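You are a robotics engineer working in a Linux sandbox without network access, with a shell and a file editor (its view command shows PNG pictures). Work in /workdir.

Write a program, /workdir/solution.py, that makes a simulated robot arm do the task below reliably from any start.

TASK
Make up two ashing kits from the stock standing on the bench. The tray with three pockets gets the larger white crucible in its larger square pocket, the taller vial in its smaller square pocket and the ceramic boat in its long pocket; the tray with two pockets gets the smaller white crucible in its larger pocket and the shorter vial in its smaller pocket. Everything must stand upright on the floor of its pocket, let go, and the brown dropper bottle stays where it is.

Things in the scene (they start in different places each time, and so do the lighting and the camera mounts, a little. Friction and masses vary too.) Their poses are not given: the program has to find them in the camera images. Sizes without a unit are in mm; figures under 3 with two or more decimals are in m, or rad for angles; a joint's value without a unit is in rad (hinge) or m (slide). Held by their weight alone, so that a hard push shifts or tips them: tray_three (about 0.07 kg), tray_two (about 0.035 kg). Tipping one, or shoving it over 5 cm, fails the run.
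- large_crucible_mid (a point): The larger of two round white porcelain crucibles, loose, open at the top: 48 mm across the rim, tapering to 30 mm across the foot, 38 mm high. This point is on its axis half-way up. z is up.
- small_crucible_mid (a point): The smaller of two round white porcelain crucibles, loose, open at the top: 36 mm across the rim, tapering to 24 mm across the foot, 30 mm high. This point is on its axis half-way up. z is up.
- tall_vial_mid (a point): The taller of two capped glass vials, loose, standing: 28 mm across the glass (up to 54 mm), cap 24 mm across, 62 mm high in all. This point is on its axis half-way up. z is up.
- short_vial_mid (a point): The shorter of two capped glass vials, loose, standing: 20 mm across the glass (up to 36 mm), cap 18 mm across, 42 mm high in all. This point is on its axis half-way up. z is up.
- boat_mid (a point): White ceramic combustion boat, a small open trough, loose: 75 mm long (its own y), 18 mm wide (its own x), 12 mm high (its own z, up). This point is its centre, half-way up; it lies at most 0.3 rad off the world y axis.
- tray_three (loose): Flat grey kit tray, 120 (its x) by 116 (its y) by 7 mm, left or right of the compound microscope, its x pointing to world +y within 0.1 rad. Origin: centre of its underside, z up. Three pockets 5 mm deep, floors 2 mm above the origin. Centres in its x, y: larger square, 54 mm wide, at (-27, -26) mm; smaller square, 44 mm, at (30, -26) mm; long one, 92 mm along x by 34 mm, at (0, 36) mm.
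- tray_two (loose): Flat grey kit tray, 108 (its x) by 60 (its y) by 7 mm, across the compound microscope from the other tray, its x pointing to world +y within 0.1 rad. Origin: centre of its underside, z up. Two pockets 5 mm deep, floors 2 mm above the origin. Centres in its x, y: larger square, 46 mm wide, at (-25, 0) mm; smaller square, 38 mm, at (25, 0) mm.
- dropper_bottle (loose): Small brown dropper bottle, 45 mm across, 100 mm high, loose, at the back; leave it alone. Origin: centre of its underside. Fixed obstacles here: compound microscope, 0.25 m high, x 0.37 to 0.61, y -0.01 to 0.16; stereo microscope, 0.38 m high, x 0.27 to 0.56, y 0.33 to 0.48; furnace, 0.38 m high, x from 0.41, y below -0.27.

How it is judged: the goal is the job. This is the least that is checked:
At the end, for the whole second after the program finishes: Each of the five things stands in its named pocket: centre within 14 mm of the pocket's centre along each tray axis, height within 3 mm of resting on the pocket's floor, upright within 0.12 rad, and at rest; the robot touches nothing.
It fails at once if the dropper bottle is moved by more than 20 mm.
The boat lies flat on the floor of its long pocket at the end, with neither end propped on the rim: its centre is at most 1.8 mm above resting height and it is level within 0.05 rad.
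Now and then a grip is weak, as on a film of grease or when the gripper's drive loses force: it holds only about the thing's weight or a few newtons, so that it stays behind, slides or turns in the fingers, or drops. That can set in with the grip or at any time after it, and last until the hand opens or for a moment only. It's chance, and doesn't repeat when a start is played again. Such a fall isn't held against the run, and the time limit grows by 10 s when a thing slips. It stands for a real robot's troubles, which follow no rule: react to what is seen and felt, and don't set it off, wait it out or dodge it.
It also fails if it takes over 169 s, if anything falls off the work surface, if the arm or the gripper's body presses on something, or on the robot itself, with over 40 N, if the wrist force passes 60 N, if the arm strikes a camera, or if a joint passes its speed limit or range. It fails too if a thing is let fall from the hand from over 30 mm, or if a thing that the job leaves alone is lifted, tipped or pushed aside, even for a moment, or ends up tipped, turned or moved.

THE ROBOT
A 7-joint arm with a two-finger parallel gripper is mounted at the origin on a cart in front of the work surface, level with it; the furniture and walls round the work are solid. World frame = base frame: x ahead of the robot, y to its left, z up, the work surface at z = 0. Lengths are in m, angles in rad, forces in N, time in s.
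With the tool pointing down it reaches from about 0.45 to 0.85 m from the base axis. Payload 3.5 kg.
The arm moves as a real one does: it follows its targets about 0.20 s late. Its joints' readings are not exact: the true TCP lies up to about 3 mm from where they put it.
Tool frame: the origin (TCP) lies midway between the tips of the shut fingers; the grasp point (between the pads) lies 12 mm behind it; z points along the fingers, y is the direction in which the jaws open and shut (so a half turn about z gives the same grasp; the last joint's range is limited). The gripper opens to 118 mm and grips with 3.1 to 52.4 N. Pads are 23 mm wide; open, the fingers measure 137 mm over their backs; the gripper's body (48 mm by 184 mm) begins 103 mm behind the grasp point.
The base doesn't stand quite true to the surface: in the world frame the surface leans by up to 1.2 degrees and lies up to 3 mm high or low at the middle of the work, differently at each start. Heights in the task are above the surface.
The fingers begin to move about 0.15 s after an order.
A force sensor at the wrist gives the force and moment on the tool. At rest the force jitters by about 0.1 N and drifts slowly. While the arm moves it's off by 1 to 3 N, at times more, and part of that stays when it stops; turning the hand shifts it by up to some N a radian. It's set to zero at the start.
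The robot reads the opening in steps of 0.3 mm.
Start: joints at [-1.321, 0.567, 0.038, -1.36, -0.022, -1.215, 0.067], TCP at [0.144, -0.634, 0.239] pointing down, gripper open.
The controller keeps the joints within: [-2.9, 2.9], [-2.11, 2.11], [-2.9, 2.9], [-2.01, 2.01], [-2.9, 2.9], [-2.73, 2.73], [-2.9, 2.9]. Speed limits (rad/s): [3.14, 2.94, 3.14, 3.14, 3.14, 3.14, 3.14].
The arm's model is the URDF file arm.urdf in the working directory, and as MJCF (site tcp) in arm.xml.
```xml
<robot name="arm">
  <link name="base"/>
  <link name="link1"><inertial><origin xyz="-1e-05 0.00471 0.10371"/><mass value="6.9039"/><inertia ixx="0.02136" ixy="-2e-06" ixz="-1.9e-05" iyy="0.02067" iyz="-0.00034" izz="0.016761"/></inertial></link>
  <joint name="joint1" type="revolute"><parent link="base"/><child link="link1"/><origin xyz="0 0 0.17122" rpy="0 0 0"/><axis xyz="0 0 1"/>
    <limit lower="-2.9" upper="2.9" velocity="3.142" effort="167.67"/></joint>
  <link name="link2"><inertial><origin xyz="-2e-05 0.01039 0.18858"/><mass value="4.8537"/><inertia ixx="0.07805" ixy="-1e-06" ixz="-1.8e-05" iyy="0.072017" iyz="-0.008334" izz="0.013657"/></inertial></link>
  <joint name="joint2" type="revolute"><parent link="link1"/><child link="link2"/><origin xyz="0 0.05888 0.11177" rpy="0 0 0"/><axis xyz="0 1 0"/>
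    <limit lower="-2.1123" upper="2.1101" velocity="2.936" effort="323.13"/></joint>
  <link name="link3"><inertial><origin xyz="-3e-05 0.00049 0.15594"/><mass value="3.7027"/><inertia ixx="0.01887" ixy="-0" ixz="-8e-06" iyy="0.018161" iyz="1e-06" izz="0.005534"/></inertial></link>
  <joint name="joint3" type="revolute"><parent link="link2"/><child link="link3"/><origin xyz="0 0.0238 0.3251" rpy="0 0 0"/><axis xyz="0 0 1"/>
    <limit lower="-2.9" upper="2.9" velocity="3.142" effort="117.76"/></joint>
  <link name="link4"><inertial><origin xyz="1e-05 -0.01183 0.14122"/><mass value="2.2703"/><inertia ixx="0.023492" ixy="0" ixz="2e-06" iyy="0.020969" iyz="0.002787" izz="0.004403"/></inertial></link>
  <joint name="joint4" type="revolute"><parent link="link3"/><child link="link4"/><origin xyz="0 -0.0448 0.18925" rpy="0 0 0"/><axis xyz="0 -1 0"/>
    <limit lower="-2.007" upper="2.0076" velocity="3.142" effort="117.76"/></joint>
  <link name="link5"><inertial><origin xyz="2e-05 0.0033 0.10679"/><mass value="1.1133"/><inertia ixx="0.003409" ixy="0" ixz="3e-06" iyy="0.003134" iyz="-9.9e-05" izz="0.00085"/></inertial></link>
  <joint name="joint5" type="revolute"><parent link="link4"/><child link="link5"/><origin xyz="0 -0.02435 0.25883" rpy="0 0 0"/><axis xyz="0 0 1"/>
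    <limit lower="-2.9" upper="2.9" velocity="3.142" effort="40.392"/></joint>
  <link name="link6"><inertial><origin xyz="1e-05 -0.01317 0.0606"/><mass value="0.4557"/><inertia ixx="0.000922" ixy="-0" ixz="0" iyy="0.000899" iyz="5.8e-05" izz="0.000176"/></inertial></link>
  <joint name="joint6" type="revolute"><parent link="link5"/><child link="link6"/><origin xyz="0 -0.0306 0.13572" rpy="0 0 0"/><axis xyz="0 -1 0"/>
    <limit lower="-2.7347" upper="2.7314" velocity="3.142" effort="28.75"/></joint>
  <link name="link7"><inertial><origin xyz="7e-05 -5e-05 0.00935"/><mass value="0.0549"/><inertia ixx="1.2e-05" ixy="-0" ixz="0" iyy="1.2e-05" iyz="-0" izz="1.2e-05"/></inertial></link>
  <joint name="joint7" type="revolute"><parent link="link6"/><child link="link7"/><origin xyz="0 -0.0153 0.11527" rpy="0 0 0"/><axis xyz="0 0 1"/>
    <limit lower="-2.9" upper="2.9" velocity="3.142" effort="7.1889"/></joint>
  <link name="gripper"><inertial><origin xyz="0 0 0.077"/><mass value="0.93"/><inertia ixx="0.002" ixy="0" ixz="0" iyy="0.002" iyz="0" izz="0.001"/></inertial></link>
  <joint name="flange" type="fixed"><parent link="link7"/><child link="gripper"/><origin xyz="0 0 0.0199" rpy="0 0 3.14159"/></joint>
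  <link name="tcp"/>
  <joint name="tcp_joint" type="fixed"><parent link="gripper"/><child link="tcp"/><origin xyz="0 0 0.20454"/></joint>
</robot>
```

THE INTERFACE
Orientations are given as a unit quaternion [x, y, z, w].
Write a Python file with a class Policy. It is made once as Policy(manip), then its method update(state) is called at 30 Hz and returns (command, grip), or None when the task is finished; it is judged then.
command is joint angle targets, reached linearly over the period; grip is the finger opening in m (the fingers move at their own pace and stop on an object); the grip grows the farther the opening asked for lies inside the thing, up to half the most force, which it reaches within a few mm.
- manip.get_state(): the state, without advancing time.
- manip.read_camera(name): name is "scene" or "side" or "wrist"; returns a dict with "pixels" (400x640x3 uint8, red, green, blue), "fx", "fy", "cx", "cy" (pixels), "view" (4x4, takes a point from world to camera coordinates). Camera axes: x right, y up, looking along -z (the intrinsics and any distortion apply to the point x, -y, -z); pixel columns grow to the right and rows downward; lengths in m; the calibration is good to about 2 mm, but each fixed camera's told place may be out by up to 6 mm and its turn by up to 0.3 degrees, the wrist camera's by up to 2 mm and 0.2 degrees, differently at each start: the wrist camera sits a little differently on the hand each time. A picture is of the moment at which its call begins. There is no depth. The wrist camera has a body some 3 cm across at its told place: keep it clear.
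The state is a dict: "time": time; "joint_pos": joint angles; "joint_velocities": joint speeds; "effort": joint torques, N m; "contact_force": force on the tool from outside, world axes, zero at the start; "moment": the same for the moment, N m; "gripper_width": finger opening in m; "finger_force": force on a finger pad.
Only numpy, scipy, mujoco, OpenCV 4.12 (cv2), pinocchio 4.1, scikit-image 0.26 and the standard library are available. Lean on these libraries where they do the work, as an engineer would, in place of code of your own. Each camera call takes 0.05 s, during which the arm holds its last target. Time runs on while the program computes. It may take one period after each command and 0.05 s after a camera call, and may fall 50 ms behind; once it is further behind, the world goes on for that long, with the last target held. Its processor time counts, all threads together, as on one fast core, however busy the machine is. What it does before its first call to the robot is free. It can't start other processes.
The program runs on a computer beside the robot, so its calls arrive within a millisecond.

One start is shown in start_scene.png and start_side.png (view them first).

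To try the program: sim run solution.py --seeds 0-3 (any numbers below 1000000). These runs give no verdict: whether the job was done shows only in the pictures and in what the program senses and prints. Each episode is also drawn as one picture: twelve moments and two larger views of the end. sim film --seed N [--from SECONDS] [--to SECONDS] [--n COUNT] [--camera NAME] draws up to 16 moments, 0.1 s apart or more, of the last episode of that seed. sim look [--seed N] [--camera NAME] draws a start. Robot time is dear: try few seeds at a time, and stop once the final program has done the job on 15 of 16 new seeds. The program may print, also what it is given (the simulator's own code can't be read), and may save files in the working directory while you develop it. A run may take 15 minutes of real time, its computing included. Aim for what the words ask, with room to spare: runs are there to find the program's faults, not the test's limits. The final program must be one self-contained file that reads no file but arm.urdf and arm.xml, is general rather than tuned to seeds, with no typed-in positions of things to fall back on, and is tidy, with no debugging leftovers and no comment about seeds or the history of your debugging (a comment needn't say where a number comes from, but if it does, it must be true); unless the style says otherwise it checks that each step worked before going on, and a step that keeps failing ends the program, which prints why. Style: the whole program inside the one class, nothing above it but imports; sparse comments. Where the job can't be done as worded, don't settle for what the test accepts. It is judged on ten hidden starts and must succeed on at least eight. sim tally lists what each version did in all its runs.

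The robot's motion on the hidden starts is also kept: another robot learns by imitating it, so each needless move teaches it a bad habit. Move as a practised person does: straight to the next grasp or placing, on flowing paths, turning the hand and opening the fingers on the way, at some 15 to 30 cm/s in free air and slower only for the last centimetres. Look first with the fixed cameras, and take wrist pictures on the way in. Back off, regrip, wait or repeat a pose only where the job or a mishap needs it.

View /workdir/start_scene.png

View /workdir/start_side.png

```bash
cd /workdir; ls -la; cat arm.xml; sim --help; nproc; python3 --version
```

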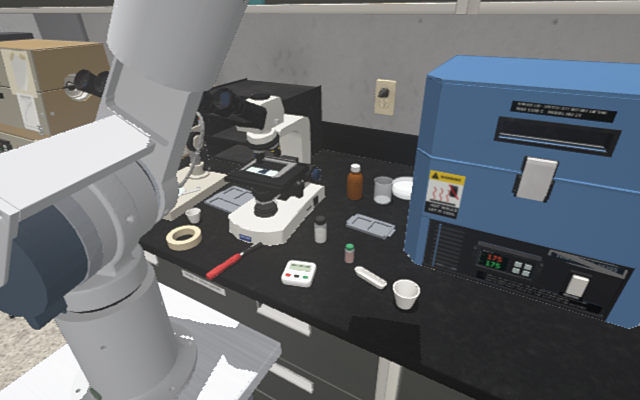

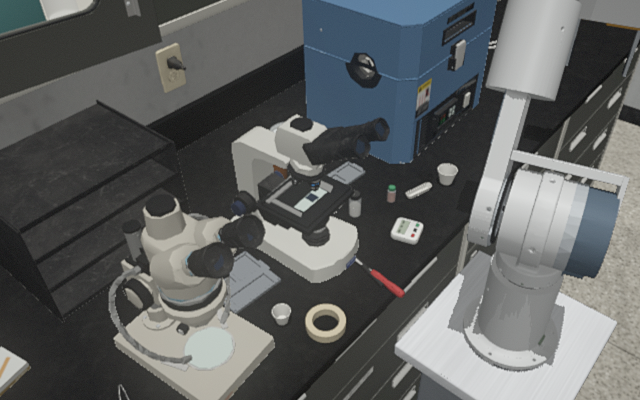

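```text
total 728
drwxr-xr-x  3 agent agent   4096 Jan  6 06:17 .
drwxr-xr-x 23 root  root    4096 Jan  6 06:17 ..
-rw-r--r--  1 agent agent   3471 Jan  1  1970 arm.urdf
-rw-r--r--  1 agent agent   2404 Jan  1  1970 arm.xml
drwxr-xr-x  2 agent agent   4096 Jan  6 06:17 pics
-rw-r--r--  1 agent agent 325995 Jan  1  1970 start_scene.png
-rw-r--r--  1 agent agent 393488 Jan  1  1970 start_side.png
<mujoco model="arm">
  <compiler angle="radian" eulerseq="XYZ"/>
  <worldbody>
    <body name="link1" pos="0 0 0.17122" euler="0 0 0">
      <joint name="joint1" axis="0 0 1" range="-2.9 2.9" armature="4.45"/>
      <inertial pos="-1e-05 0.00471 0.10371" mass="6.9039" fullinertia="0.02136 0.02067 0.016761 -2e-06 -1.9e-05 -0.00034"/>
      <body name="link2" pos="0 0.05888 0.11177" euler="0 0 0">
        <joint name="joint2" axis="0 1 0" range="-2.1123 2.1101" armature="11.7"/>
        <inertial pos="-2e-05 0.01039 0.18858" mass="4.8537" fullinertia="0.07805 0.072017 0.013657 -1e-06 -1.8e-05 -0.008334"/>
        <body name="link3" pos="0 0.0238 0.3251" euler="0 0 0">
          <joint name="joint3" axis="0 0 1" range="-2.9 2.9" armature="2.44"/>
          <inertial pos="-3e-05 0.00049 0.15594" mass="3.7027" fullinertia="0.01887 0.018161 0.005534 -0 -8e-06 1e-06"/>
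          <body name="link4" pos="0 -0.0448 0.18925" euler="0 0 0">
            <joint name="joint4" axis="0 -1 0" range="-2.007 2.0076" armature="1.5"/>
            <inertial pos="1e-05 -0.01183 0.14122" mass="2.2703" fullinertia="0.023492 0.020969 0.004403 0 2e-06 0.002787"/>
            <body name="link5" pos="0 -0.02435 0.25883" euler="0 0 0">
              <joint name="joint5" axis="0 0 1" range="-2.9 2.9" armature="0.248"/>
              <inertial pos="2e-05 0.0033 0.10679" mass="1.1133" fullinertia="0.003409 0.003134 0.00085 0 3e-06 -9.9e-05"/>
              <body name="link6" pos="0 -0.0306 0.13572" euler="0 0 0">
                <joint name="joint6" axis="0 -1 0" range="-2.7347 2.7314" armature="0.151"/>
                <inertial pos="1e-05 -0.01317 0.0606" mass="0.4557" fullinertia="0.000922 0.000899 0.000176 -0 0 5.8e-05"/>
                <body name="link7" pos="0 -0.0153 0.11527" euler="0 0 0">
                  <joint name="joint7" axis="0 0 1" range="-2.9 2.9" armature="0.0186"/>
                  <inertial pos="7e-05 -5e-05 0.00935" mass="0.0549" fullinertia="1.2e-05 1.2e-05 1.2e-05 -0 0 -0"/>
                  <body name="gripper" pos="0 0 0.0199" euler="0 0 3.14159">
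                    <inertial pos="0 0 0.077" mass="0.93" diaginertia="0.002 0.002 0.001"/>
                    <site name="tcp" pos="0 0 0.20454"/>
                  </body>
                </body>
              </body>
            </body>
          </body>
        </body>
      </body>
    </body>
  </worldbody>
</mujoco>usage: sim [-h] {run,look,film,tally} ...

positional arguments:
  {run,look,film,tally}

options:
  -h, --help            show this help message and exit
4
Python 3.13.15
```

```bash
cd /workdir; sim run --help; sim look --help; sim film --help; sim tally; sim look --seed 1; sim look --seed 1 --camera wrist; ls pics
```

```text
usage: sim run [-h] [--seeds SEEDS] [--film] program

positional arguments:
  program

options:
  -h, --help     show this help message and exit
  --seeds SEEDS
  --film
usage: sim look [-h] [--seed SEED] [--camera CAMERA]

options:
  -h, --help       show this help message and exit
  --seed SEED
  --camera CAMERA
usage: sim film [-h] [--seed SEED] [--from START] [--to STOP] [--n N]
                [--camera CAMERA]

options:
  -h, --help       show this help message and exit
  --seed SEED
  --from START
  --to STOP
  --n N
  --camera CAMERA
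no runs yet
picture: /workdir/pics/look_1.png
picture: /workdir/pics/look_2.png
look_1.png
look_2.png
```

View /workdir/pics/look_1.png

View /workdir/pics/look_2.png

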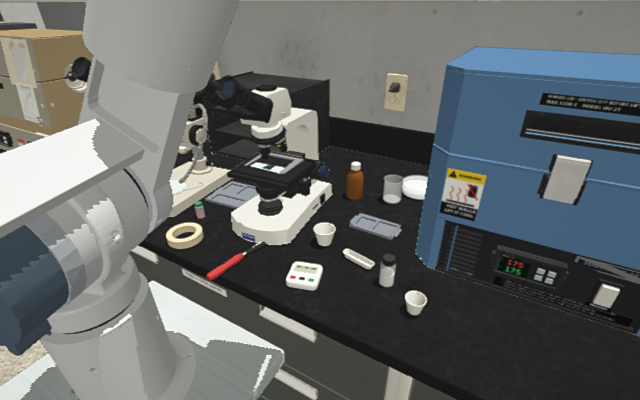

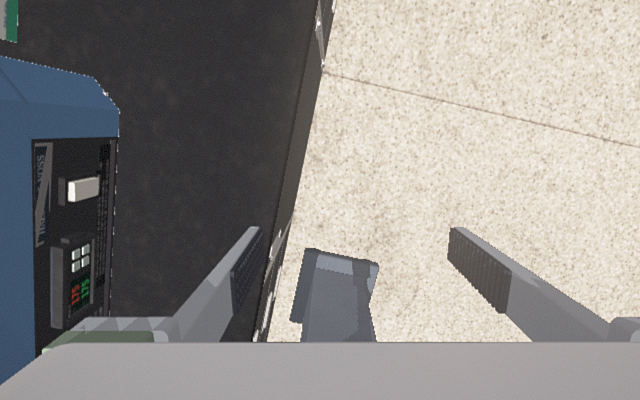

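```bash
cd /workdir; mkdir -p dev data; cat > dev/dump.py <<'E'
import numpy as np, pickle, os, time
class Policy:
    def __init__(s, m): s.m=m
    def update(s, st):
        d={n:s.m.read_camera(n) for n in ("scene","side","wrist")}
        d['state']=st
        k=len([f for f in os.listdir('/workdir/data') if f.startswith('start')])
        pickle.dump(d,open(f'/workdir/data/start{k}.pkl','wb'))
        if k==0:
            print(st)
            for n in ("scene","side","wrist"): print(n,{a:b for a,b in d[n].items() if a!='pixels'})
        return None
E
sim run dev/dump.py --seeds 0-3; ls data pics
```

```text
seed 0: ran (1.45 s)
  peaks (forces smoothed over 0.04 s; joint_speed as a share of its limit): {'wrist_N': 0.11, 'joint_speed': 0.0}
seed 1: ran (1.45 s)
  peaks (forces smoothed over 0.04 s; joint_speed as a share of its limit): {'wrist_N': 0.11, 'joint_speed': 0.0}
  printed:
    {'time': 0.0, 'joint_pos': array([-1.32121798,  0.56744719,  0.03859531, -1.36062251, -0.02201456,
           -1.215291  ,  0.0669923 ]), 'joint_velocities': array([-1.20072754e-03, -3.70341051e-05,  1.50018993e-03,  8.97165997e-04,
            1.06316716e-03,  1.64650190e-03,  4.40744989e-04]), 'effort': array([ 6.32970174e-01, -5.47486890e+01, -1.46291783e+00,  1.18461046e+01,
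           -5.32167147e-01,  2.80718536e-03,  6.50884472e-03]), 'contact_force': array([0., 0., 0.]), 'moment': array([ 0.00659664, -0.0150928 ,  0.00446536]), 'finger_force': 0.0, 'gripper_width': 0.11786900000000002}
    scene {'fx': 343.3744824144149, 'fy': 343.3744824144149, 'cx': 323.95954534516216, 'cy': 199.38714036106086, 'view': array([[ 0.49929683, -0.86635379, -0.01156622, -0.2768459 ],
           [ 0.44716415,  0.2462296 ,  0.85989255, -0.26734967],
           [-0.74212323, -0.43451363,  0.51034402, -0.49750331],
           [ 0.        ,  0.        ,  0.        ,  1.        ]])}
    side {'fx': 570.7290908390152, 'fy': 570.7290908390152, 'cx': 328.29548076632494, 'cy': 193.09349032693405, 'view': array([[-0.75104697, -0.66020164,  0.00788878,  0.33240217],
           [ 0.43825053, -0.48954714,  0.75384353, -0.27114759],
           [-0.49382681,  0.56962916,  0.65700662, -1.10271845],
           [ 0.        ,  0.        ,  0.        ,  1.        ]])}
    wrist {'fx': 302.92201110863186, 'fy': 302.92201110863186, 'cx': 325.60656595413167, 'cy': 202.22955896515424, 'view': array([[-9.75255624e-01, -2.21078864e-01, -7.76456806e-04,
             2.01543098e-02],
           [ 2.15186913e-01, -9.48446958e-01, -2.32686399e-01,
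            -6.01193177e-01],
           [ 5.07056166e-02, -2.27095803e-01,  9.72551509e-01,
            -5.77841113e-01],
           [ 0.00000000e+00,  0.00000000e+00,  0.00000000e+00,
             1.00000000e+00]])}
seed 2: ran (1.45 s)
  peaks (forces smoothed over 0.04 s; joint_speed as a share of its limit): {'wrist_N': 0.12, 'joint_speed': 0.0}
seed 3: ran (1.45 s)
  peaks (forces smoothed over 0.04 s; joint_speed as a share of its limit): {'wrist_N': 0.11, 'joint_speed': 0.0}
4 run
data:
start0.pkl
start1.pkl
start2.pkl
start3.pkl

pics:
look_1.png
look_2.png
```

```bash
cd /workdir; cat > dev/dump.py <<'E'
import numpy as np, pickle, os, time
class Policy:
    def __init__(s, m): s.m=m
    def update(s, st):
        d={n:s.m.read_camera(n) for n in ("scene","side","wrist")}
        d['state']=st
        k=int(abs(d['scene']['view'][0,3])*1e7)%100000
        pickle.dump(d,open(f'/workdir/data/start_{k}.pkl','wb'))
        print(k)
        return None
E
rm data/*; sim run dev/dump.py --seeds 0-11 | grep -v peaks | tr '\n' ' '
cat > dev/c.py <<'E'
import pickle,glob,numpy as np,cv2,mujoco
np.set_printoptions(precision=4,suppress=True,linewidth=150)
m=mujoco.MjModel.from_xml_path('arm.xml');d=mujoco.MjData(m)
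fs=sorted(glob.glob('data/start_*'))
S=[];D=[]
for f in fs:
    x=pickle.load(open(f,'rb'))
    d.qpos[:]=x['state']['joint_pos'];mujoco.mj_kinematics(m,d)
    T=np.eye(4);T[:3,:3]=d.site_xmat[0].reshape(3,3);T[:3,3]=d.site_xpos[0]
    C=np.linalg.inv(T)@np.linalg.inv(x['wrist']['view'])
    print(f,np.linalg.inv(x['scene']['view'])[:3,3],np.linalg.inv(x['side']['view'])[:3,3],C[:3,3],C[:3,2],x['wrist']['fx'],x['scene']['fx'],x['side']['fx'])
    S.append(x['scene']['pixels'][100:360,120:500]);D.append(x['side']['pixels'][120:380,150:530])
print(T,C,x['wrist'].keys())
for n,L in(('S',S),('D',D)):
    cv2.imwrite(f'pics/{n}.png',np.vstack([np.hstack(L[i:i+4]) for i in range(0,12,4)])[...,::-1])
E
python3 dev/c.py
```

```text
seed 0: ran (1.45 s)   printed:     67790 seed 1: ran (1.45 s)   printed:     68459 seed 2: ran (1.45 s)   printed:     55990 seed 3: ran (1.45 s)   printed:     83028 seed 4: ran (1.45 s)   printed:     84723 seed 5: ran (1.45 s)   printed:     64822 seed 6: ran (1.45 s)   printed:     68458 seed 7: ran (1.45 s)   printed:     85060 seed 8: ran (1.45 s)   printed:     92035 seed 9: ran (1.45 s)   printed:     66933 seed 10: ran (1.45 s)   printed:     80142 seed 11: ran (1.45 s)   printed:     39776 12 run data/start_39776.pkl [-0.1519 -0.3822  0.4829] [-0.2106  0.712   0.8846] [ 0.0692 -0.0199 -0.1845] [ 0.2314  0.0007 -0.9729] 302.92201110863186 343.3744824144149 570.7290908390152
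data/start_55990.pkl [-0.1418 -0.4159  0.4679] [-0.1895  0.6961  0.9181] [ 0.0692 -0.0199 -0.1844] [ 0.2314  0.0007 -0.9729] 302.92201110863186 343.3744824144149 570.7290908390152
data/start_64822.pkl [-0.1284 -0.3894  0.462 ] [-0.18    0.6881  0.9136] [ 0.0692 -0.0199 -0.1844] [ 0.2313  0.0007 -0.9729] 302.92201110863186 343.3744824144149 570.7290908390152
data/start_66933.pkl [-0.1326 -0.3735  0.4783] [-0.178   0.6956  0.9029] [ 0.0692 -0.0199 -0.1844] [ 0.2314  0.0007 -0.9728] 302.92201110863186 343.3744824144149 570.7290908390152
data/start_67790.pkl [-0.1353 -0.4143  0.4661] [-0.2086  0.6988  0.9038] [ 0.0692 -0.0199 -0.1844] [ 0.2314  0.0007 -0.9729] 302.92201110863186 343.3744824144149 570.7290908390152
data/start_68458.pkl [-0.1106 -0.383   0.5027] [-0.1929  0.7006  0.9318] [ 0.0692 -0.0199 -0.1844] [ 0.2314  0.0007 -0.9729] 302.92201110863186 343.3744824144149 570.7290908390152
data/start_68459.pkl [-0.1114 -0.3902  0.4806] [-0.1761  0.7149  0.9263] [ 0.0692 -0.0199 -0.1844] [ 0.2314  0.0007 -0.9729] 302.92201110863186 343.3744824144149 570.7290908390152
data/start_80142.pkl [-0.1422 -0.3915  0.4739] [-0.1821  0.7223  0.9092] [ 0.0692 -0.0199 -0.1845] [ 0.2314  0.0007 -0.9729] 302.92201110863186 343.3744824144149 570.7290908390152
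data/start_83028.pkl [-0.1399 -0.4004  0.4632] [-0.2272  0.7011  0.8952] [ 0.0692 -0.0199 -0.1844] [ 0.2314  0.0007 -0.9729] 302.92201110863186 343.3744824144149 570.7290908390152
data/start_84723.pkl [-0.1182 -0.3851  0.5033] [-0.1915  0.7184  0.925 ] [ 0.0692 -0.0199 -0.1844] [ 0.2314  0.0007 -0.9729] 302.92201110863186 343.3744824144149 570.7290908390152
data/start_85060.pkl [-0.1537 -0.4099  0.4536] [-0.2155  0.6754  0.8933] [ 0.0692 -0.0199 -0.1845] [ 0.2313  0.0007 -0.9729] 302.92201110863186 343.3744824144149 570.7290908390152
data/start_92035.pkl [-0.1469 -0.3888  0.4925] [-0.1741  0.7185  0.9129] [ 0.0692 -0.0199 -0.1844] [ 0.2314  0.0007 -0.9729] 302.92201110863186 343.3744824144149 570.7290908390152
[[ 0.221  -0.9753 -0.0003  0.1436]
 [-0.9753 -0.221   0.0013 -0.6337]
 [-0.0013 -0.     -1.      0.2378]
 [ 0.      0.      0.      1.    ]] [[ 0.0001  0.9729  0.2314  0.0692]
 [ 1.     -0.0003  0.0007 -0.0199]
 [ 0.0008  0.2314 -0.9729 -0.1844]
 [ 0.      0.      0.      1.    ]] dict_keys(['pixels', 'fx', 'fy', 'cx', 'cy', 'view'])
```

View /workdir/pics/S.png

View /workdir/pics/D.png

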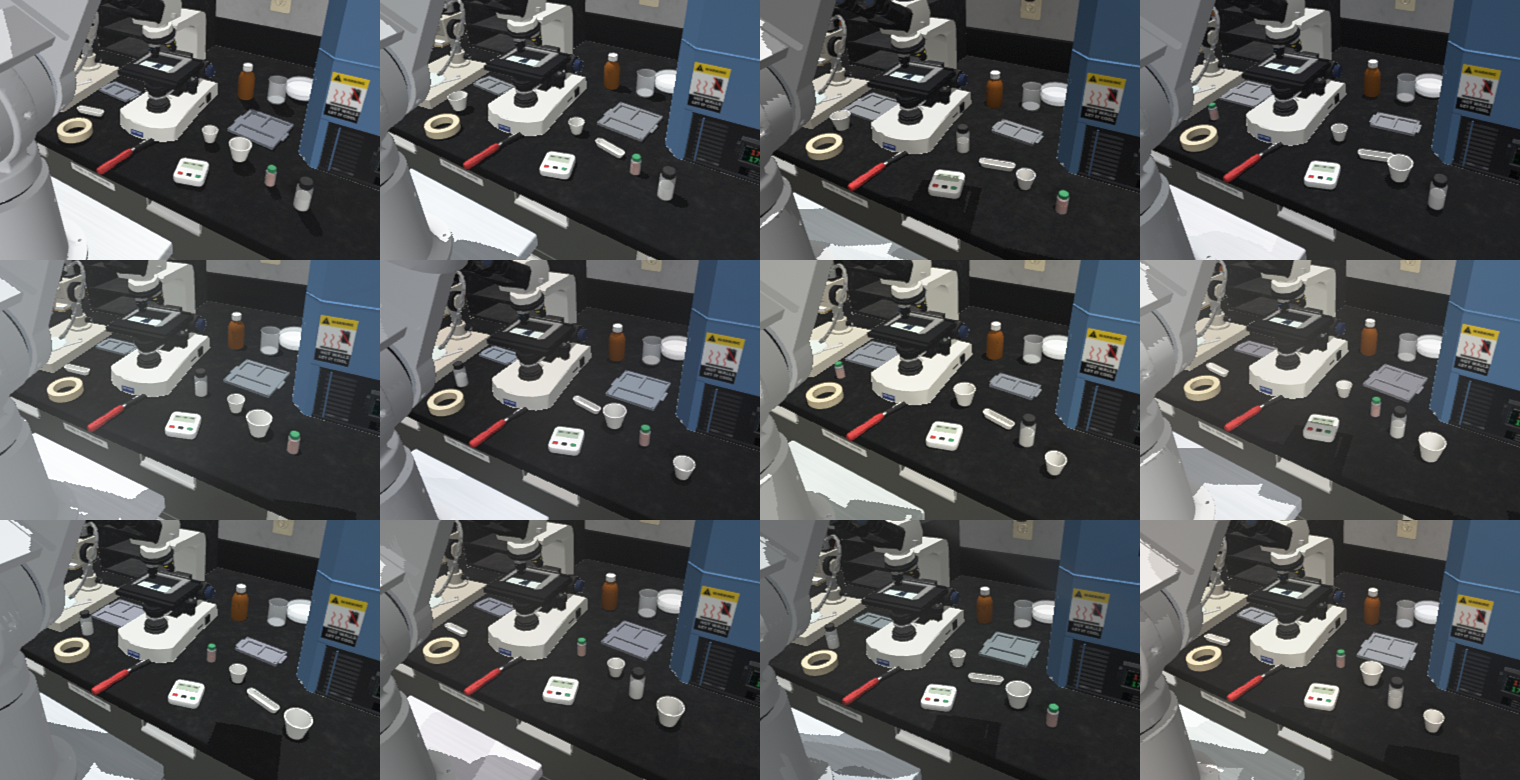

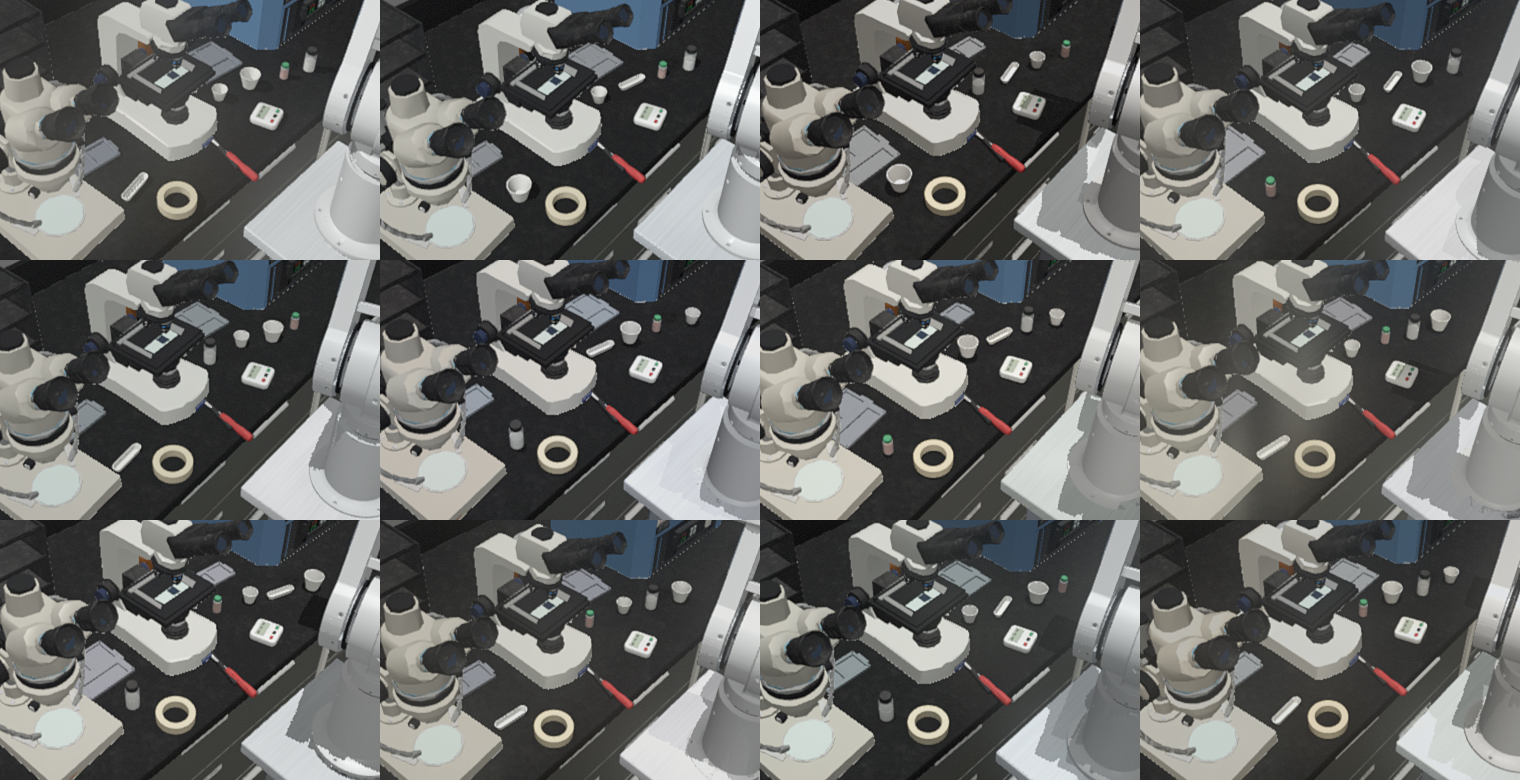

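```bash
cd /workdir; cat > dev/u.py <<'E'
import pickle,glob,numpy as np,cv2,mujoco
np.set_printoptions(precision=4,suppress=True,linewidth=150)
def proj(c,P):
    p=P@c['view'][:3,:3].T+c['view'][:3,3]
    return np.stack([c['cx']+c['fx']*p[...,0]/-p[...,2],c['cy']-c['fy']*p[...,1]/-p[...,2]],-1)
def rect(c,z=0,x0=.15,x1=.75,y0=-.45,y1=.45,r=.001):
    X,Y=np.meshgrid(np.arange(x1,x0,-r),np.arange(y1,y0,-r),indexing='ij')
    uv=proj(c,np.stack([X,Y,X*0+z],-1)).astype(np.float32)
    im=cv2.remap(c['pixels'],uv[...,0],uv[...,1],cv2.INTER_CUBIC).copy()
    for x in np.arange(np.ceil(x0*10)/10,x1,.1):
        i=int((x1-x)/r);im[i,::4]=(0,255,0);cv2.putText(im,f'{x:.1f}',(2,i),0,.4,(255,255,0))
    for y in np.arange(np.ceil(y0*10)/10,y1,.1):
        i=int((y1-y)/r);im[::4,i]=(0,255,0);cv2.putText(im,f'{y:.1f}',(i,12),0,.4,(255,255,0))
    return im
E
cat > dev/r.py <<'E'
from u import *
R=[]
for k in (67790,55990):
    x=pickle.load(open(f'data/start_{k}.pkl','rb'))
    R.append(np.hstack([rect(x['scene']),rect(x['side'])]))
cv2.imwrite('pics/r.png',np.vstack(R)[...,::-1])
E
python3 dev/r.py
```

View /workdir/pics/r.png

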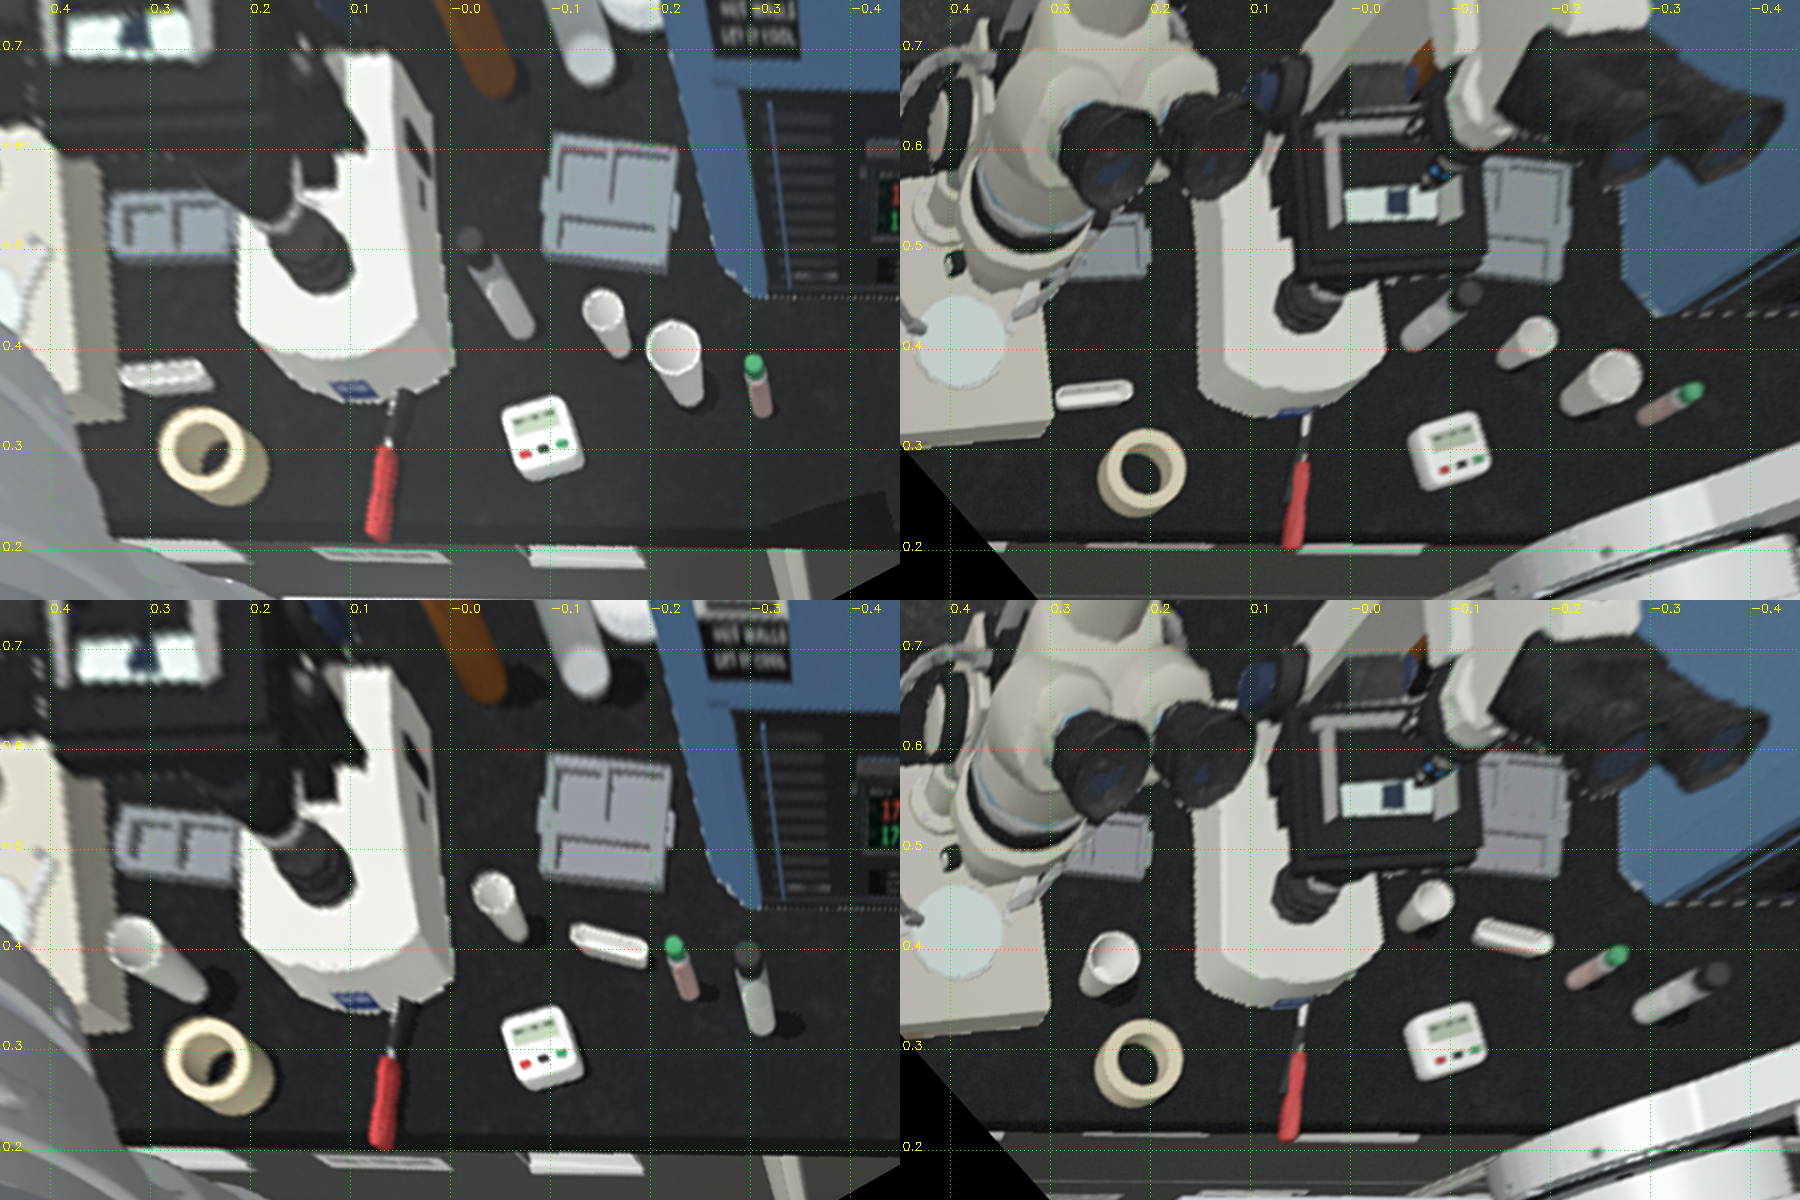

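```bash
cd /workdir; cat > dev/k.py <<'E'
from u import *
from scipy.optimize import minimize
m=mujoco.MjModel.from_xml_path('arm.xml');d=mujoco.MjData(m)
def fk(q):
    d.qpos[:]=q;mujoco.mj_kinematics(m,d);return d.site_xpos[0].copy(),d.site_xmat[0].reshape(3,3).copy()
for z in (.005,.03,.1,.2):
  for q3 in (-1.5,-1.2,-.9,-.6,-.3,0,.3,.6,.9,1.2,1.5):
    def con(q):
        p,R=fk(q);return [p[1],p[2]-z,R[0,2],R[1,2],q[2]-q3]
    b=[(-2.9,2.9),(-2.1,2.1),(-2.9,2.9),(-1.98,0),(-2.9,2.9),(-2.7,0),(0,0)]
    r=minimize(lambda q:fk(q)[0][0],[-q3*.7,.4,q3,-1.9,0,-.9,0],bounds=b,constraints={'type':'eq','fun':con},method='SLSQP')
    fk(r.x);print(z,q3,round(r.fun,3),r.x,'elbow',d.xpos[4],'w',d.xpos[6],r.success)
E
python3 dev/k.py
cat > dev/r.py <<'E'
from u import *
R=[]
for f in sorted(glob.glob('data/start_*')):
    x=pickle.load(open(f,'rb'))
    R.append(rect(x['side'],x0=.25,x1=.62,y0=-.42,y1=.36,r=.0015))
cv2.imwrite('pics/r.png',np.vstack([np.hstack(R[i:i+3]) for i in range(0,12,3)])[...,::-1])
E
python3 dev/r.py
```

View /workdir/pics/r.png

```text
0.005 -1.5 0.719 [-0.0334  2.1    -1.5    -0.0866 -1.1302 -2.3685  0.    ] elbow [0.4689 0.0639 0.0619] w [ 0.8284  0.0427 -0.1059] False
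0.005 -1.2 0.412 [ 0.7033  1.2156 -1.2    -1.98    1.3634 -1.104   0.    ] elbow [0.3138 0.3532 0.501 ] w [0.4261 0.0061 0.3447] True
0.005 -0.9 0.423 [ 0.6142  0.9684 -0.9    -1.98    1.1155 -0.8019  0.    ] elbow [0.2985 0.2776 0.6033] w [0.4352 0.0087 0.3447] True
0.005 -0.6 0.443 [ 0.464   0.8022 -0.6    -1.98    0.7906 -0.6078  0.    ] elbow [0.2945 0.1985 0.6587] w [0.4521 0.012  0.3447] True
0.005 -0.3 0.472 [ 0.2761  0.7042 -0.3    -1.98    0.3995 -0.5142  0.    ] elbow [0.2998 0.1264 0.6836] w [0.4766 0.0146 0.3447] True
0.005 0 0.506 [ 0.064   0.6574  0.     -1.98   -0.     -0.5042  0.    ] elbow [0.3112 0.0579 0.6902] w [0.505  0.0153 0.3447] True
0.005 0.3 0.538 [-0.157   0.6522  0.3    -1.98   -0.3454 -0.5583  0.    ] elbow [ 0.325  -0.0111  0.6837] w [0.5324 0.0142 0.3447] True
0.005 0.6 0.565 [-0.3716  0.6877  0.6    -1.98   -0.6215 -0.6631  0.    ] elbow [ 0.339  -0.0831  0.6644] w [0.5561 0.0124 0.3447] True
0.005 0.9 0.586 [-0.5672  0.7711  0.9    -1.98   -0.8438 -0.8192  0.    ] elbow [ 0.353  -0.1599  0.6274] w [0.575  0.0104 0.3447] True
0.005 1.2 0.601 [-0.73    0.9179  1.2    -1.98   -1.0317 -1.0405  0.    ] elbow [ 0.3677 -0.2398  0.5623] w [0.5888 0.0086 0.3447] True
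0.005 1.5 0.611 [-0.8399  1.1443  1.5    -1.98   -1.1992 -1.3452  0.    ] elbow [ 0.3841 -0.3094  0.4551] w [0.5971 0.0072 0.3447] True
0.03 -1.5 0.406 [ 0.7127  1.4483 -1.5    -1.98    1.486  -1.4575  0.    ] elbow [0.3301 0.3904 0.3902] w [0.4205 0.0047 0.3697] True
0.03 -1.2 0.409 [ 0.7151  1.1454 -1.2    -1.98    1.2873 -1.0849  0.    ] elbow [0.2971 0.3461 0.5333] w [0.4225 0.0068 0.3697] True
0.03 -0.9 0.42 [ 0.6262  0.9041 -0.9    -1.98    1.0261 -0.8035  0.    ] elbow [0.2778 0.2686 0.6286] w [0.4323 0.0096 0.3697] True
0.03 -0.6 0.441 [ 0.4728  0.7448 -0.6    -1.98    0.7026 -0.6338  0.    ] elbow [0.273  0.191  0.6783] w [0.45   0.0127 0.3697] True
0.03 -0.3 0.47 [ 0.2796  0.6518 -0.3    -1.98    0.3451 -0.5586  0.    ] elbow [0.2788 0.1215 0.6999] w [0.4741 0.0148 0.3697] True
0.03 0 0.502 [ 0.0645  0.6077  0.     -1.98   -0.     -0.5539  0.    ] elbow [0.2906 0.0567 0.7053] w [0.5013 0.0153 0.3697] True
0.03 0.3 0.533 [-0.157   0.6028  0.3    -1.98   -0.3008 -0.6012  0.    ] elbow [ 0.305  -0.0079  0.6992] w [0.5277 0.0144 0.3697] True
0.03 0.6 0.56 [-0.3717  0.6363  0.6    -1.98   -0.5536 -0.692   0.    ] elbow [ 0.3203 -0.0758  0.6817] w [0.5512 0.0128 0.3697] True
0.03 0.9 0.581 [-0.5682  0.7152  0.9    -1.98   -0.7694 -0.8307  0.    ] elbow [ 0.3361 -0.1495  0.6483] w [0.5704 0.011  0.3697] True
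0.03 1.2 0.597 [-0.7328  0.8555  1.2    -1.98   -0.9597 -1.0334  0.    ] elbow [ 0.3534 -0.2287  0.5888] w [0.5847 0.0091 0.3697] True
0.03 1.5 0.607 [-0.8452  1.0753  1.5    -1.98   -1.1323 -1.322   0.    ] elbow [ 0.3738 -0.3016  0.4882] w [0.5935 0.0075 0.3697] True
0.1 -1.5 0.388 [ 0.7587  1.2411 -1.5    -1.98    1.2918 -1.3794  0.    ] elbow [0.288  0.3826 0.4918] w [0.4018 0.0058 0.4397] True
0.1 -1.2 0.393 [ 0.7683  0.9405 -1.2    -1.98    1.0577 -1.0437  0.    ] elbow [0.2349 0.3194 0.6199] w [0.4054 0.0089 0.4397] True
0.1 -0.9 0.408 [ 0.6729  0.7181 -0.9    -1.98    0.7731 -0.83    0.    ] elbow [0.2098 0.2373 0.6934] w [0.4175 0.012  0.4397] True
0.1 -0.6 0.431 [ 0.5029  0.5797 -0.6    -1.98    0.4845 -0.7263  0.    ] elbow [0.2063 0.1656 0.7272] w [0.4364 0.0141 0.4397] True
0.1 -0.3 0.457 [ 0.2927  0.502  -0.3    -1.98    0.225  -0.6911  0.    ] elbow [0.2143 0.1062 0.7403] w [0.4593 0.0151 0.4397] True
0.1 0 0.485 [ 0.0668  0.4658  0.     -1.98   -0.     -0.6958  0.    ] elbow [0.228  0.0532 0.7425] w [0.484  0.0153 0.4397] True
0.1 0.3 0.512 [-0.1601  0.4619  0.3    -1.98   -0.1993 -0.7276  0.    ] elbow [0.2443 0.0009 0.7375] w [0.5085 0.0148 0.4397] True
0.1 0.6 0.538 [-0.3785  0.4892  0.6    -1.98   -0.3846 -0.7855  0.    ] elbow [ 0.2622 -0.0551  0.7251] w [0.5312 0.0138 0.4397] True
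0.1 0.9 0.56 [-0.5799  0.5548  0.9    -1.98   -0.5659 -0.8781  0.    ] elbow [ 0.2816 -0.1189  0.7017] w [0.551  0.0124 0.4397] True
0.1 1.2 0.578 [-0.7517  0.6751  1.2    -1.98   -0.7494 -1.0259  0.    ] elbow [ 0.304  -0.1932  0.6584] w [0.5665 0.0106 0.4397] True
0.1 1.5 0.589 [-0.8727  0.8743  1.5    -1.98   -0.9331 -1.2608  0.    ] elbow [ 0.3329 -0.2731  0.5787] w [0.5768 0.0085 0.4397] True
0.2 -1.5 0.341 [ 0.9141  0.8976 -1.5    -1.98    0.9566 -1.2674  0.    ] elbow [0.1655 0.345  0.6386] w [0.3536 0.009  0.5397] True
0.2 -1.2 0.353 [ 0.9277  0.6022 -1.2    -1.98    0.6642 -1.0284  0.    ] elbow [0.1009 0.2455 0.7305] w [0.3613 0.0127 0.5397] True
0.2 -0.9 0.371 [ 0.7926  0.4198 -0.9    -1.98    0.4088 -0.9326  0.    ] elbow [0.0856 0.165  0.767 ] w [0.3759 0.0145 0.5397] True
0.2 -0.6 0.392 [ 0.5748  0.3223 -0.6    -1.98    0.2293 -0.9056  0.    ] elbow [0.0917 0.1139 0.7789] w [0.3946 0.0151 0.5397] True
0.2 -0.3 0.416 [ 0.3268  0.2722 -0.3    -1.98    0.1013 -0.9035  0.    ] elbow [0.1061 0.0781 0.782 ] w [0.416  0.0153 0.5397] True
0.2 0 0.44 [ 0.0736  0.25    0.     -1.98   -0.     -0.9116  0.    ] elbow [0.1241 0.0471 0.7814] w [0.4392 0.0153 0.5397] True
0.2 0.3 0.465 [-0.1737  0.2476  0.3    -1.98   -0.0907 -0.9266  0.    ] elbow [0.1437 0.0153 0.7784] w [0.4626 0.0151 0.5397] True
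0.2 0.6 0.489 [-0.4093  0.2643  0.6    -1.98   -0.1824 -0.9498  0.    ] elbow [ 0.1639 -0.0213  0.7729] w [0.4848 0.0147 0.5397] True
0.2 0.9 0.511 [-0.6277  0.3059  0.9    -1.98   -0.2866 -0.9871  0.    ] elbow [ 0.1846 -0.0662  0.7629] w [0.5046 0.014  0.5397] True
0.2 1.2 0.529 [-0.8191  0.3882  1.2    -1.98   -0.4179 -1.054   0.    ] elbow [ 0.2079 -0.1251  0.7433] w [0.5211 0.0129 0.5397] True
0.2 1.5 0.544 [-0.9618  0.5444  1.5    -1.98   -0.5908 -1.1875  0.    ] elbow [ 0.2395 -0.2044  0.6998] w [0.5335 0.011  0.5397] True
```

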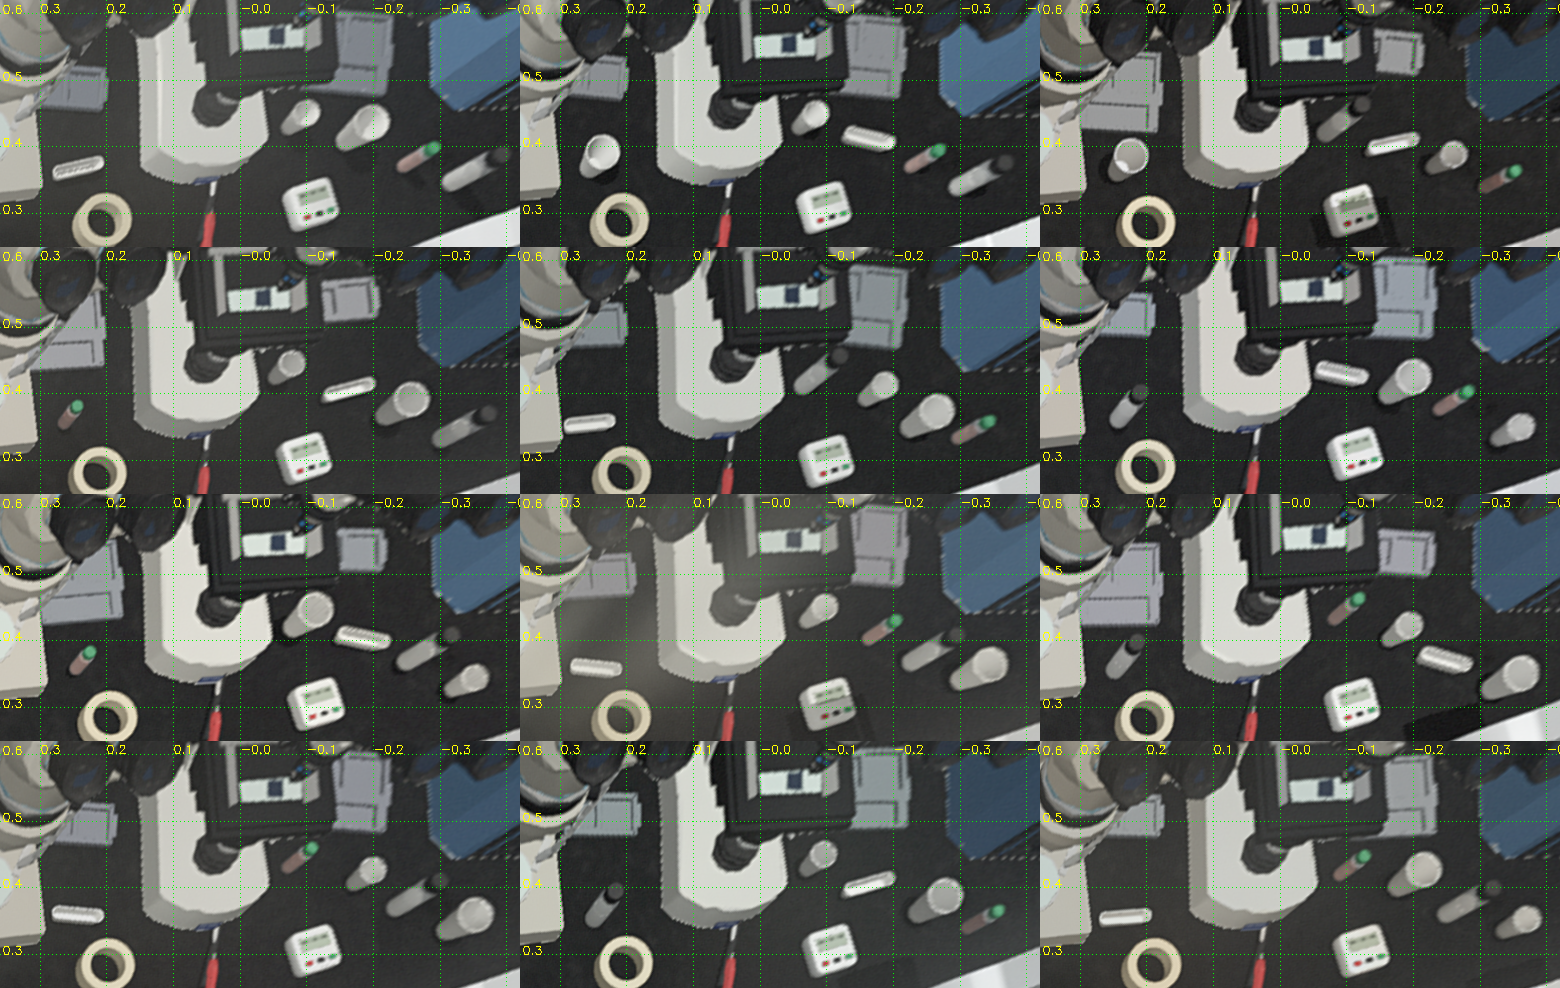

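```bash
cd /workdir; cat > dev/survey.py <<'E'
import numpy as np, pickle, mujoco
from scipy.spatial.transform import Rotation as Ro
class Policy:
    def __init__(s, m):
        s.m=m; s.M=mujoco.MjModel.from_xml_path('arm.xml'); s.d=mujoco.MjData(s.M); s.g=s.run(); s.log=[]; s.pics=[]
    def fk(s,q):
        s.d.qpos[:]=q; mujoco.mj_kinematics(s.M,s.d); mujoco.mj_comPos(s.M,s.d)
        return s.d.site_xpos[0].copy(), s.d.site_xmat[0].reshape(3,3).copy()
    def ik(s,p,yaw,q3,q):
        q=q.copy(); q[2]=q3; c,n=np.cos(yaw),np.sin(yaw)
        R=np.array([[c,n,0],[n,-c,0],[0,0,-1]]); J=np.zeros((6,7)); f=[0,1,3,4,5,6]
        for i in range(6):
            a,B=s.fk(q); e=np.r_[p-a,Ro.from_matrix(R@B.T).as_rotvec()]
            mujoco.mj_jacSite(s.M,s.d,J[:3],J[3:],0); q[f]+=np.linalg.solve(J[:,f],e)
        return q
    def snap(s,names=("wrist",)):
        d={n:s.m.read_camera(n) for n in names}; d['state']=s.m.get_state(); s.pics.append(d)
    def run(s):
        q=s.st['joint_pos'].copy(); p,R=s.fk(q); x=np.r_[p,np.arctan2(R[1,0],R[0,0]),q[2]]
        s.snap(("scene","side","wrist")); Y=-np.pi/2
        for w,g in (([.29,-.33,.25,Y,-.6],.118),([.36,-.2,.22,Y,-.8],.07),([.39,-.15,.13,Y,-.9],.07),([.52,-.14,.13,Y,-.5],.04),([.5,-.14,.31,Y,-.3],0),([.45,.25,.31,Y,-.3],0.07),([.45,.255,.2,Y,-.1],.07),([.37,.255,.2,Y,-.4],.07)):
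            w=np.array(w); n=int(30*max(1.,np.linalg.norm(w[:3]-x[:3])/.2))
            for i in range(1,n+1):
                u=i/n; u=u**3*(10-15*u+6*u*u); y=x+(w-x)*u; q=s.ik(y[:3],y[3],y[4],q)
                if i==n//2: s.snap()
                yield q,g
            x=w
            for i in range(15): yield q,g
            s.snap(("scene","side","wrist")); print(np.round(q,2),s.st['contact_force'])
        pickle.dump((s.log,s.pics),open('/workdir/data/survey_%d.pkl'%(int(abs(s.pics[0]['scene']['view'][0,3])*1e7)%100000),'wb'))
    def update(s, st):
        s.st=st; r=next(s.g,None)
        if r is not None: s.log.append((st,r))
        return r
E
sim run dev/survey.py --seeds 0; ls pics data
```

```text
seed 0: ran (16.65 s)
  peaks (forces smoothed over 0.04 s; joint_speed as a share of its limit): {'wrist_N': 1.09, 'joint_speed': 0.35}
  printed:
    [-0.31  0.34 -0.6  -1.8   0.22 -1.07  0.58] [-0.09425187  0.24048497 -0.74118867]
    [ 0.18  0.42 -0.8  -1.87  0.35 -1.    0.8 ] [-0.0382404   0.02647861  0.10927826]
    [ 0.31  0.66 -0.9  -1.93  0.68 -0.88  0.63] [ 0.25978917 -0.22072557 -0.13679486]
    [ 0.12  0.64 -0.5  -1.7   0.37 -0.9   1.04] [ 0.22439304 -0.09623557 -0.44008126]
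    [ 0.01  0.35 -0.3  -1.56  0.11 -1.25  1.26] [ 0.10831027 -0.11963417 -0.25309014]
    [ 0.79  0.34 -0.3  -1.57  0.1  -1.25  2.04] [ 0.35527357  0.02937468 -0.10070407]
    [ 0.65  0.4  -0.1  -1.77  0.05 -0.98  2.1 ] [-0.38494123  0.093172   -0.03540285]
    [ 0.99  0.36 -0.4  -1.88  0.17 -0.94  2.08] [ 0.12221623 -0.2034883  -0.02513157]
seed 0 drawn, picture: /workdir/pics/film_17_0.png
1 run
data:
start_39776.pkl
start_55990.pkl
start_64822.pkl
start_66933.pkl
start_67790.pkl
start_68458.pkl
start_68459.pkl
start_80142.pkl
start_83028.pkl
start_84723.pkl
start_85060.pkl
start_92035.pkl
survey_67790.pkl

pics:
D.png
S.png
film_17_0.png
look_1.png
look_2.png
r.png
```

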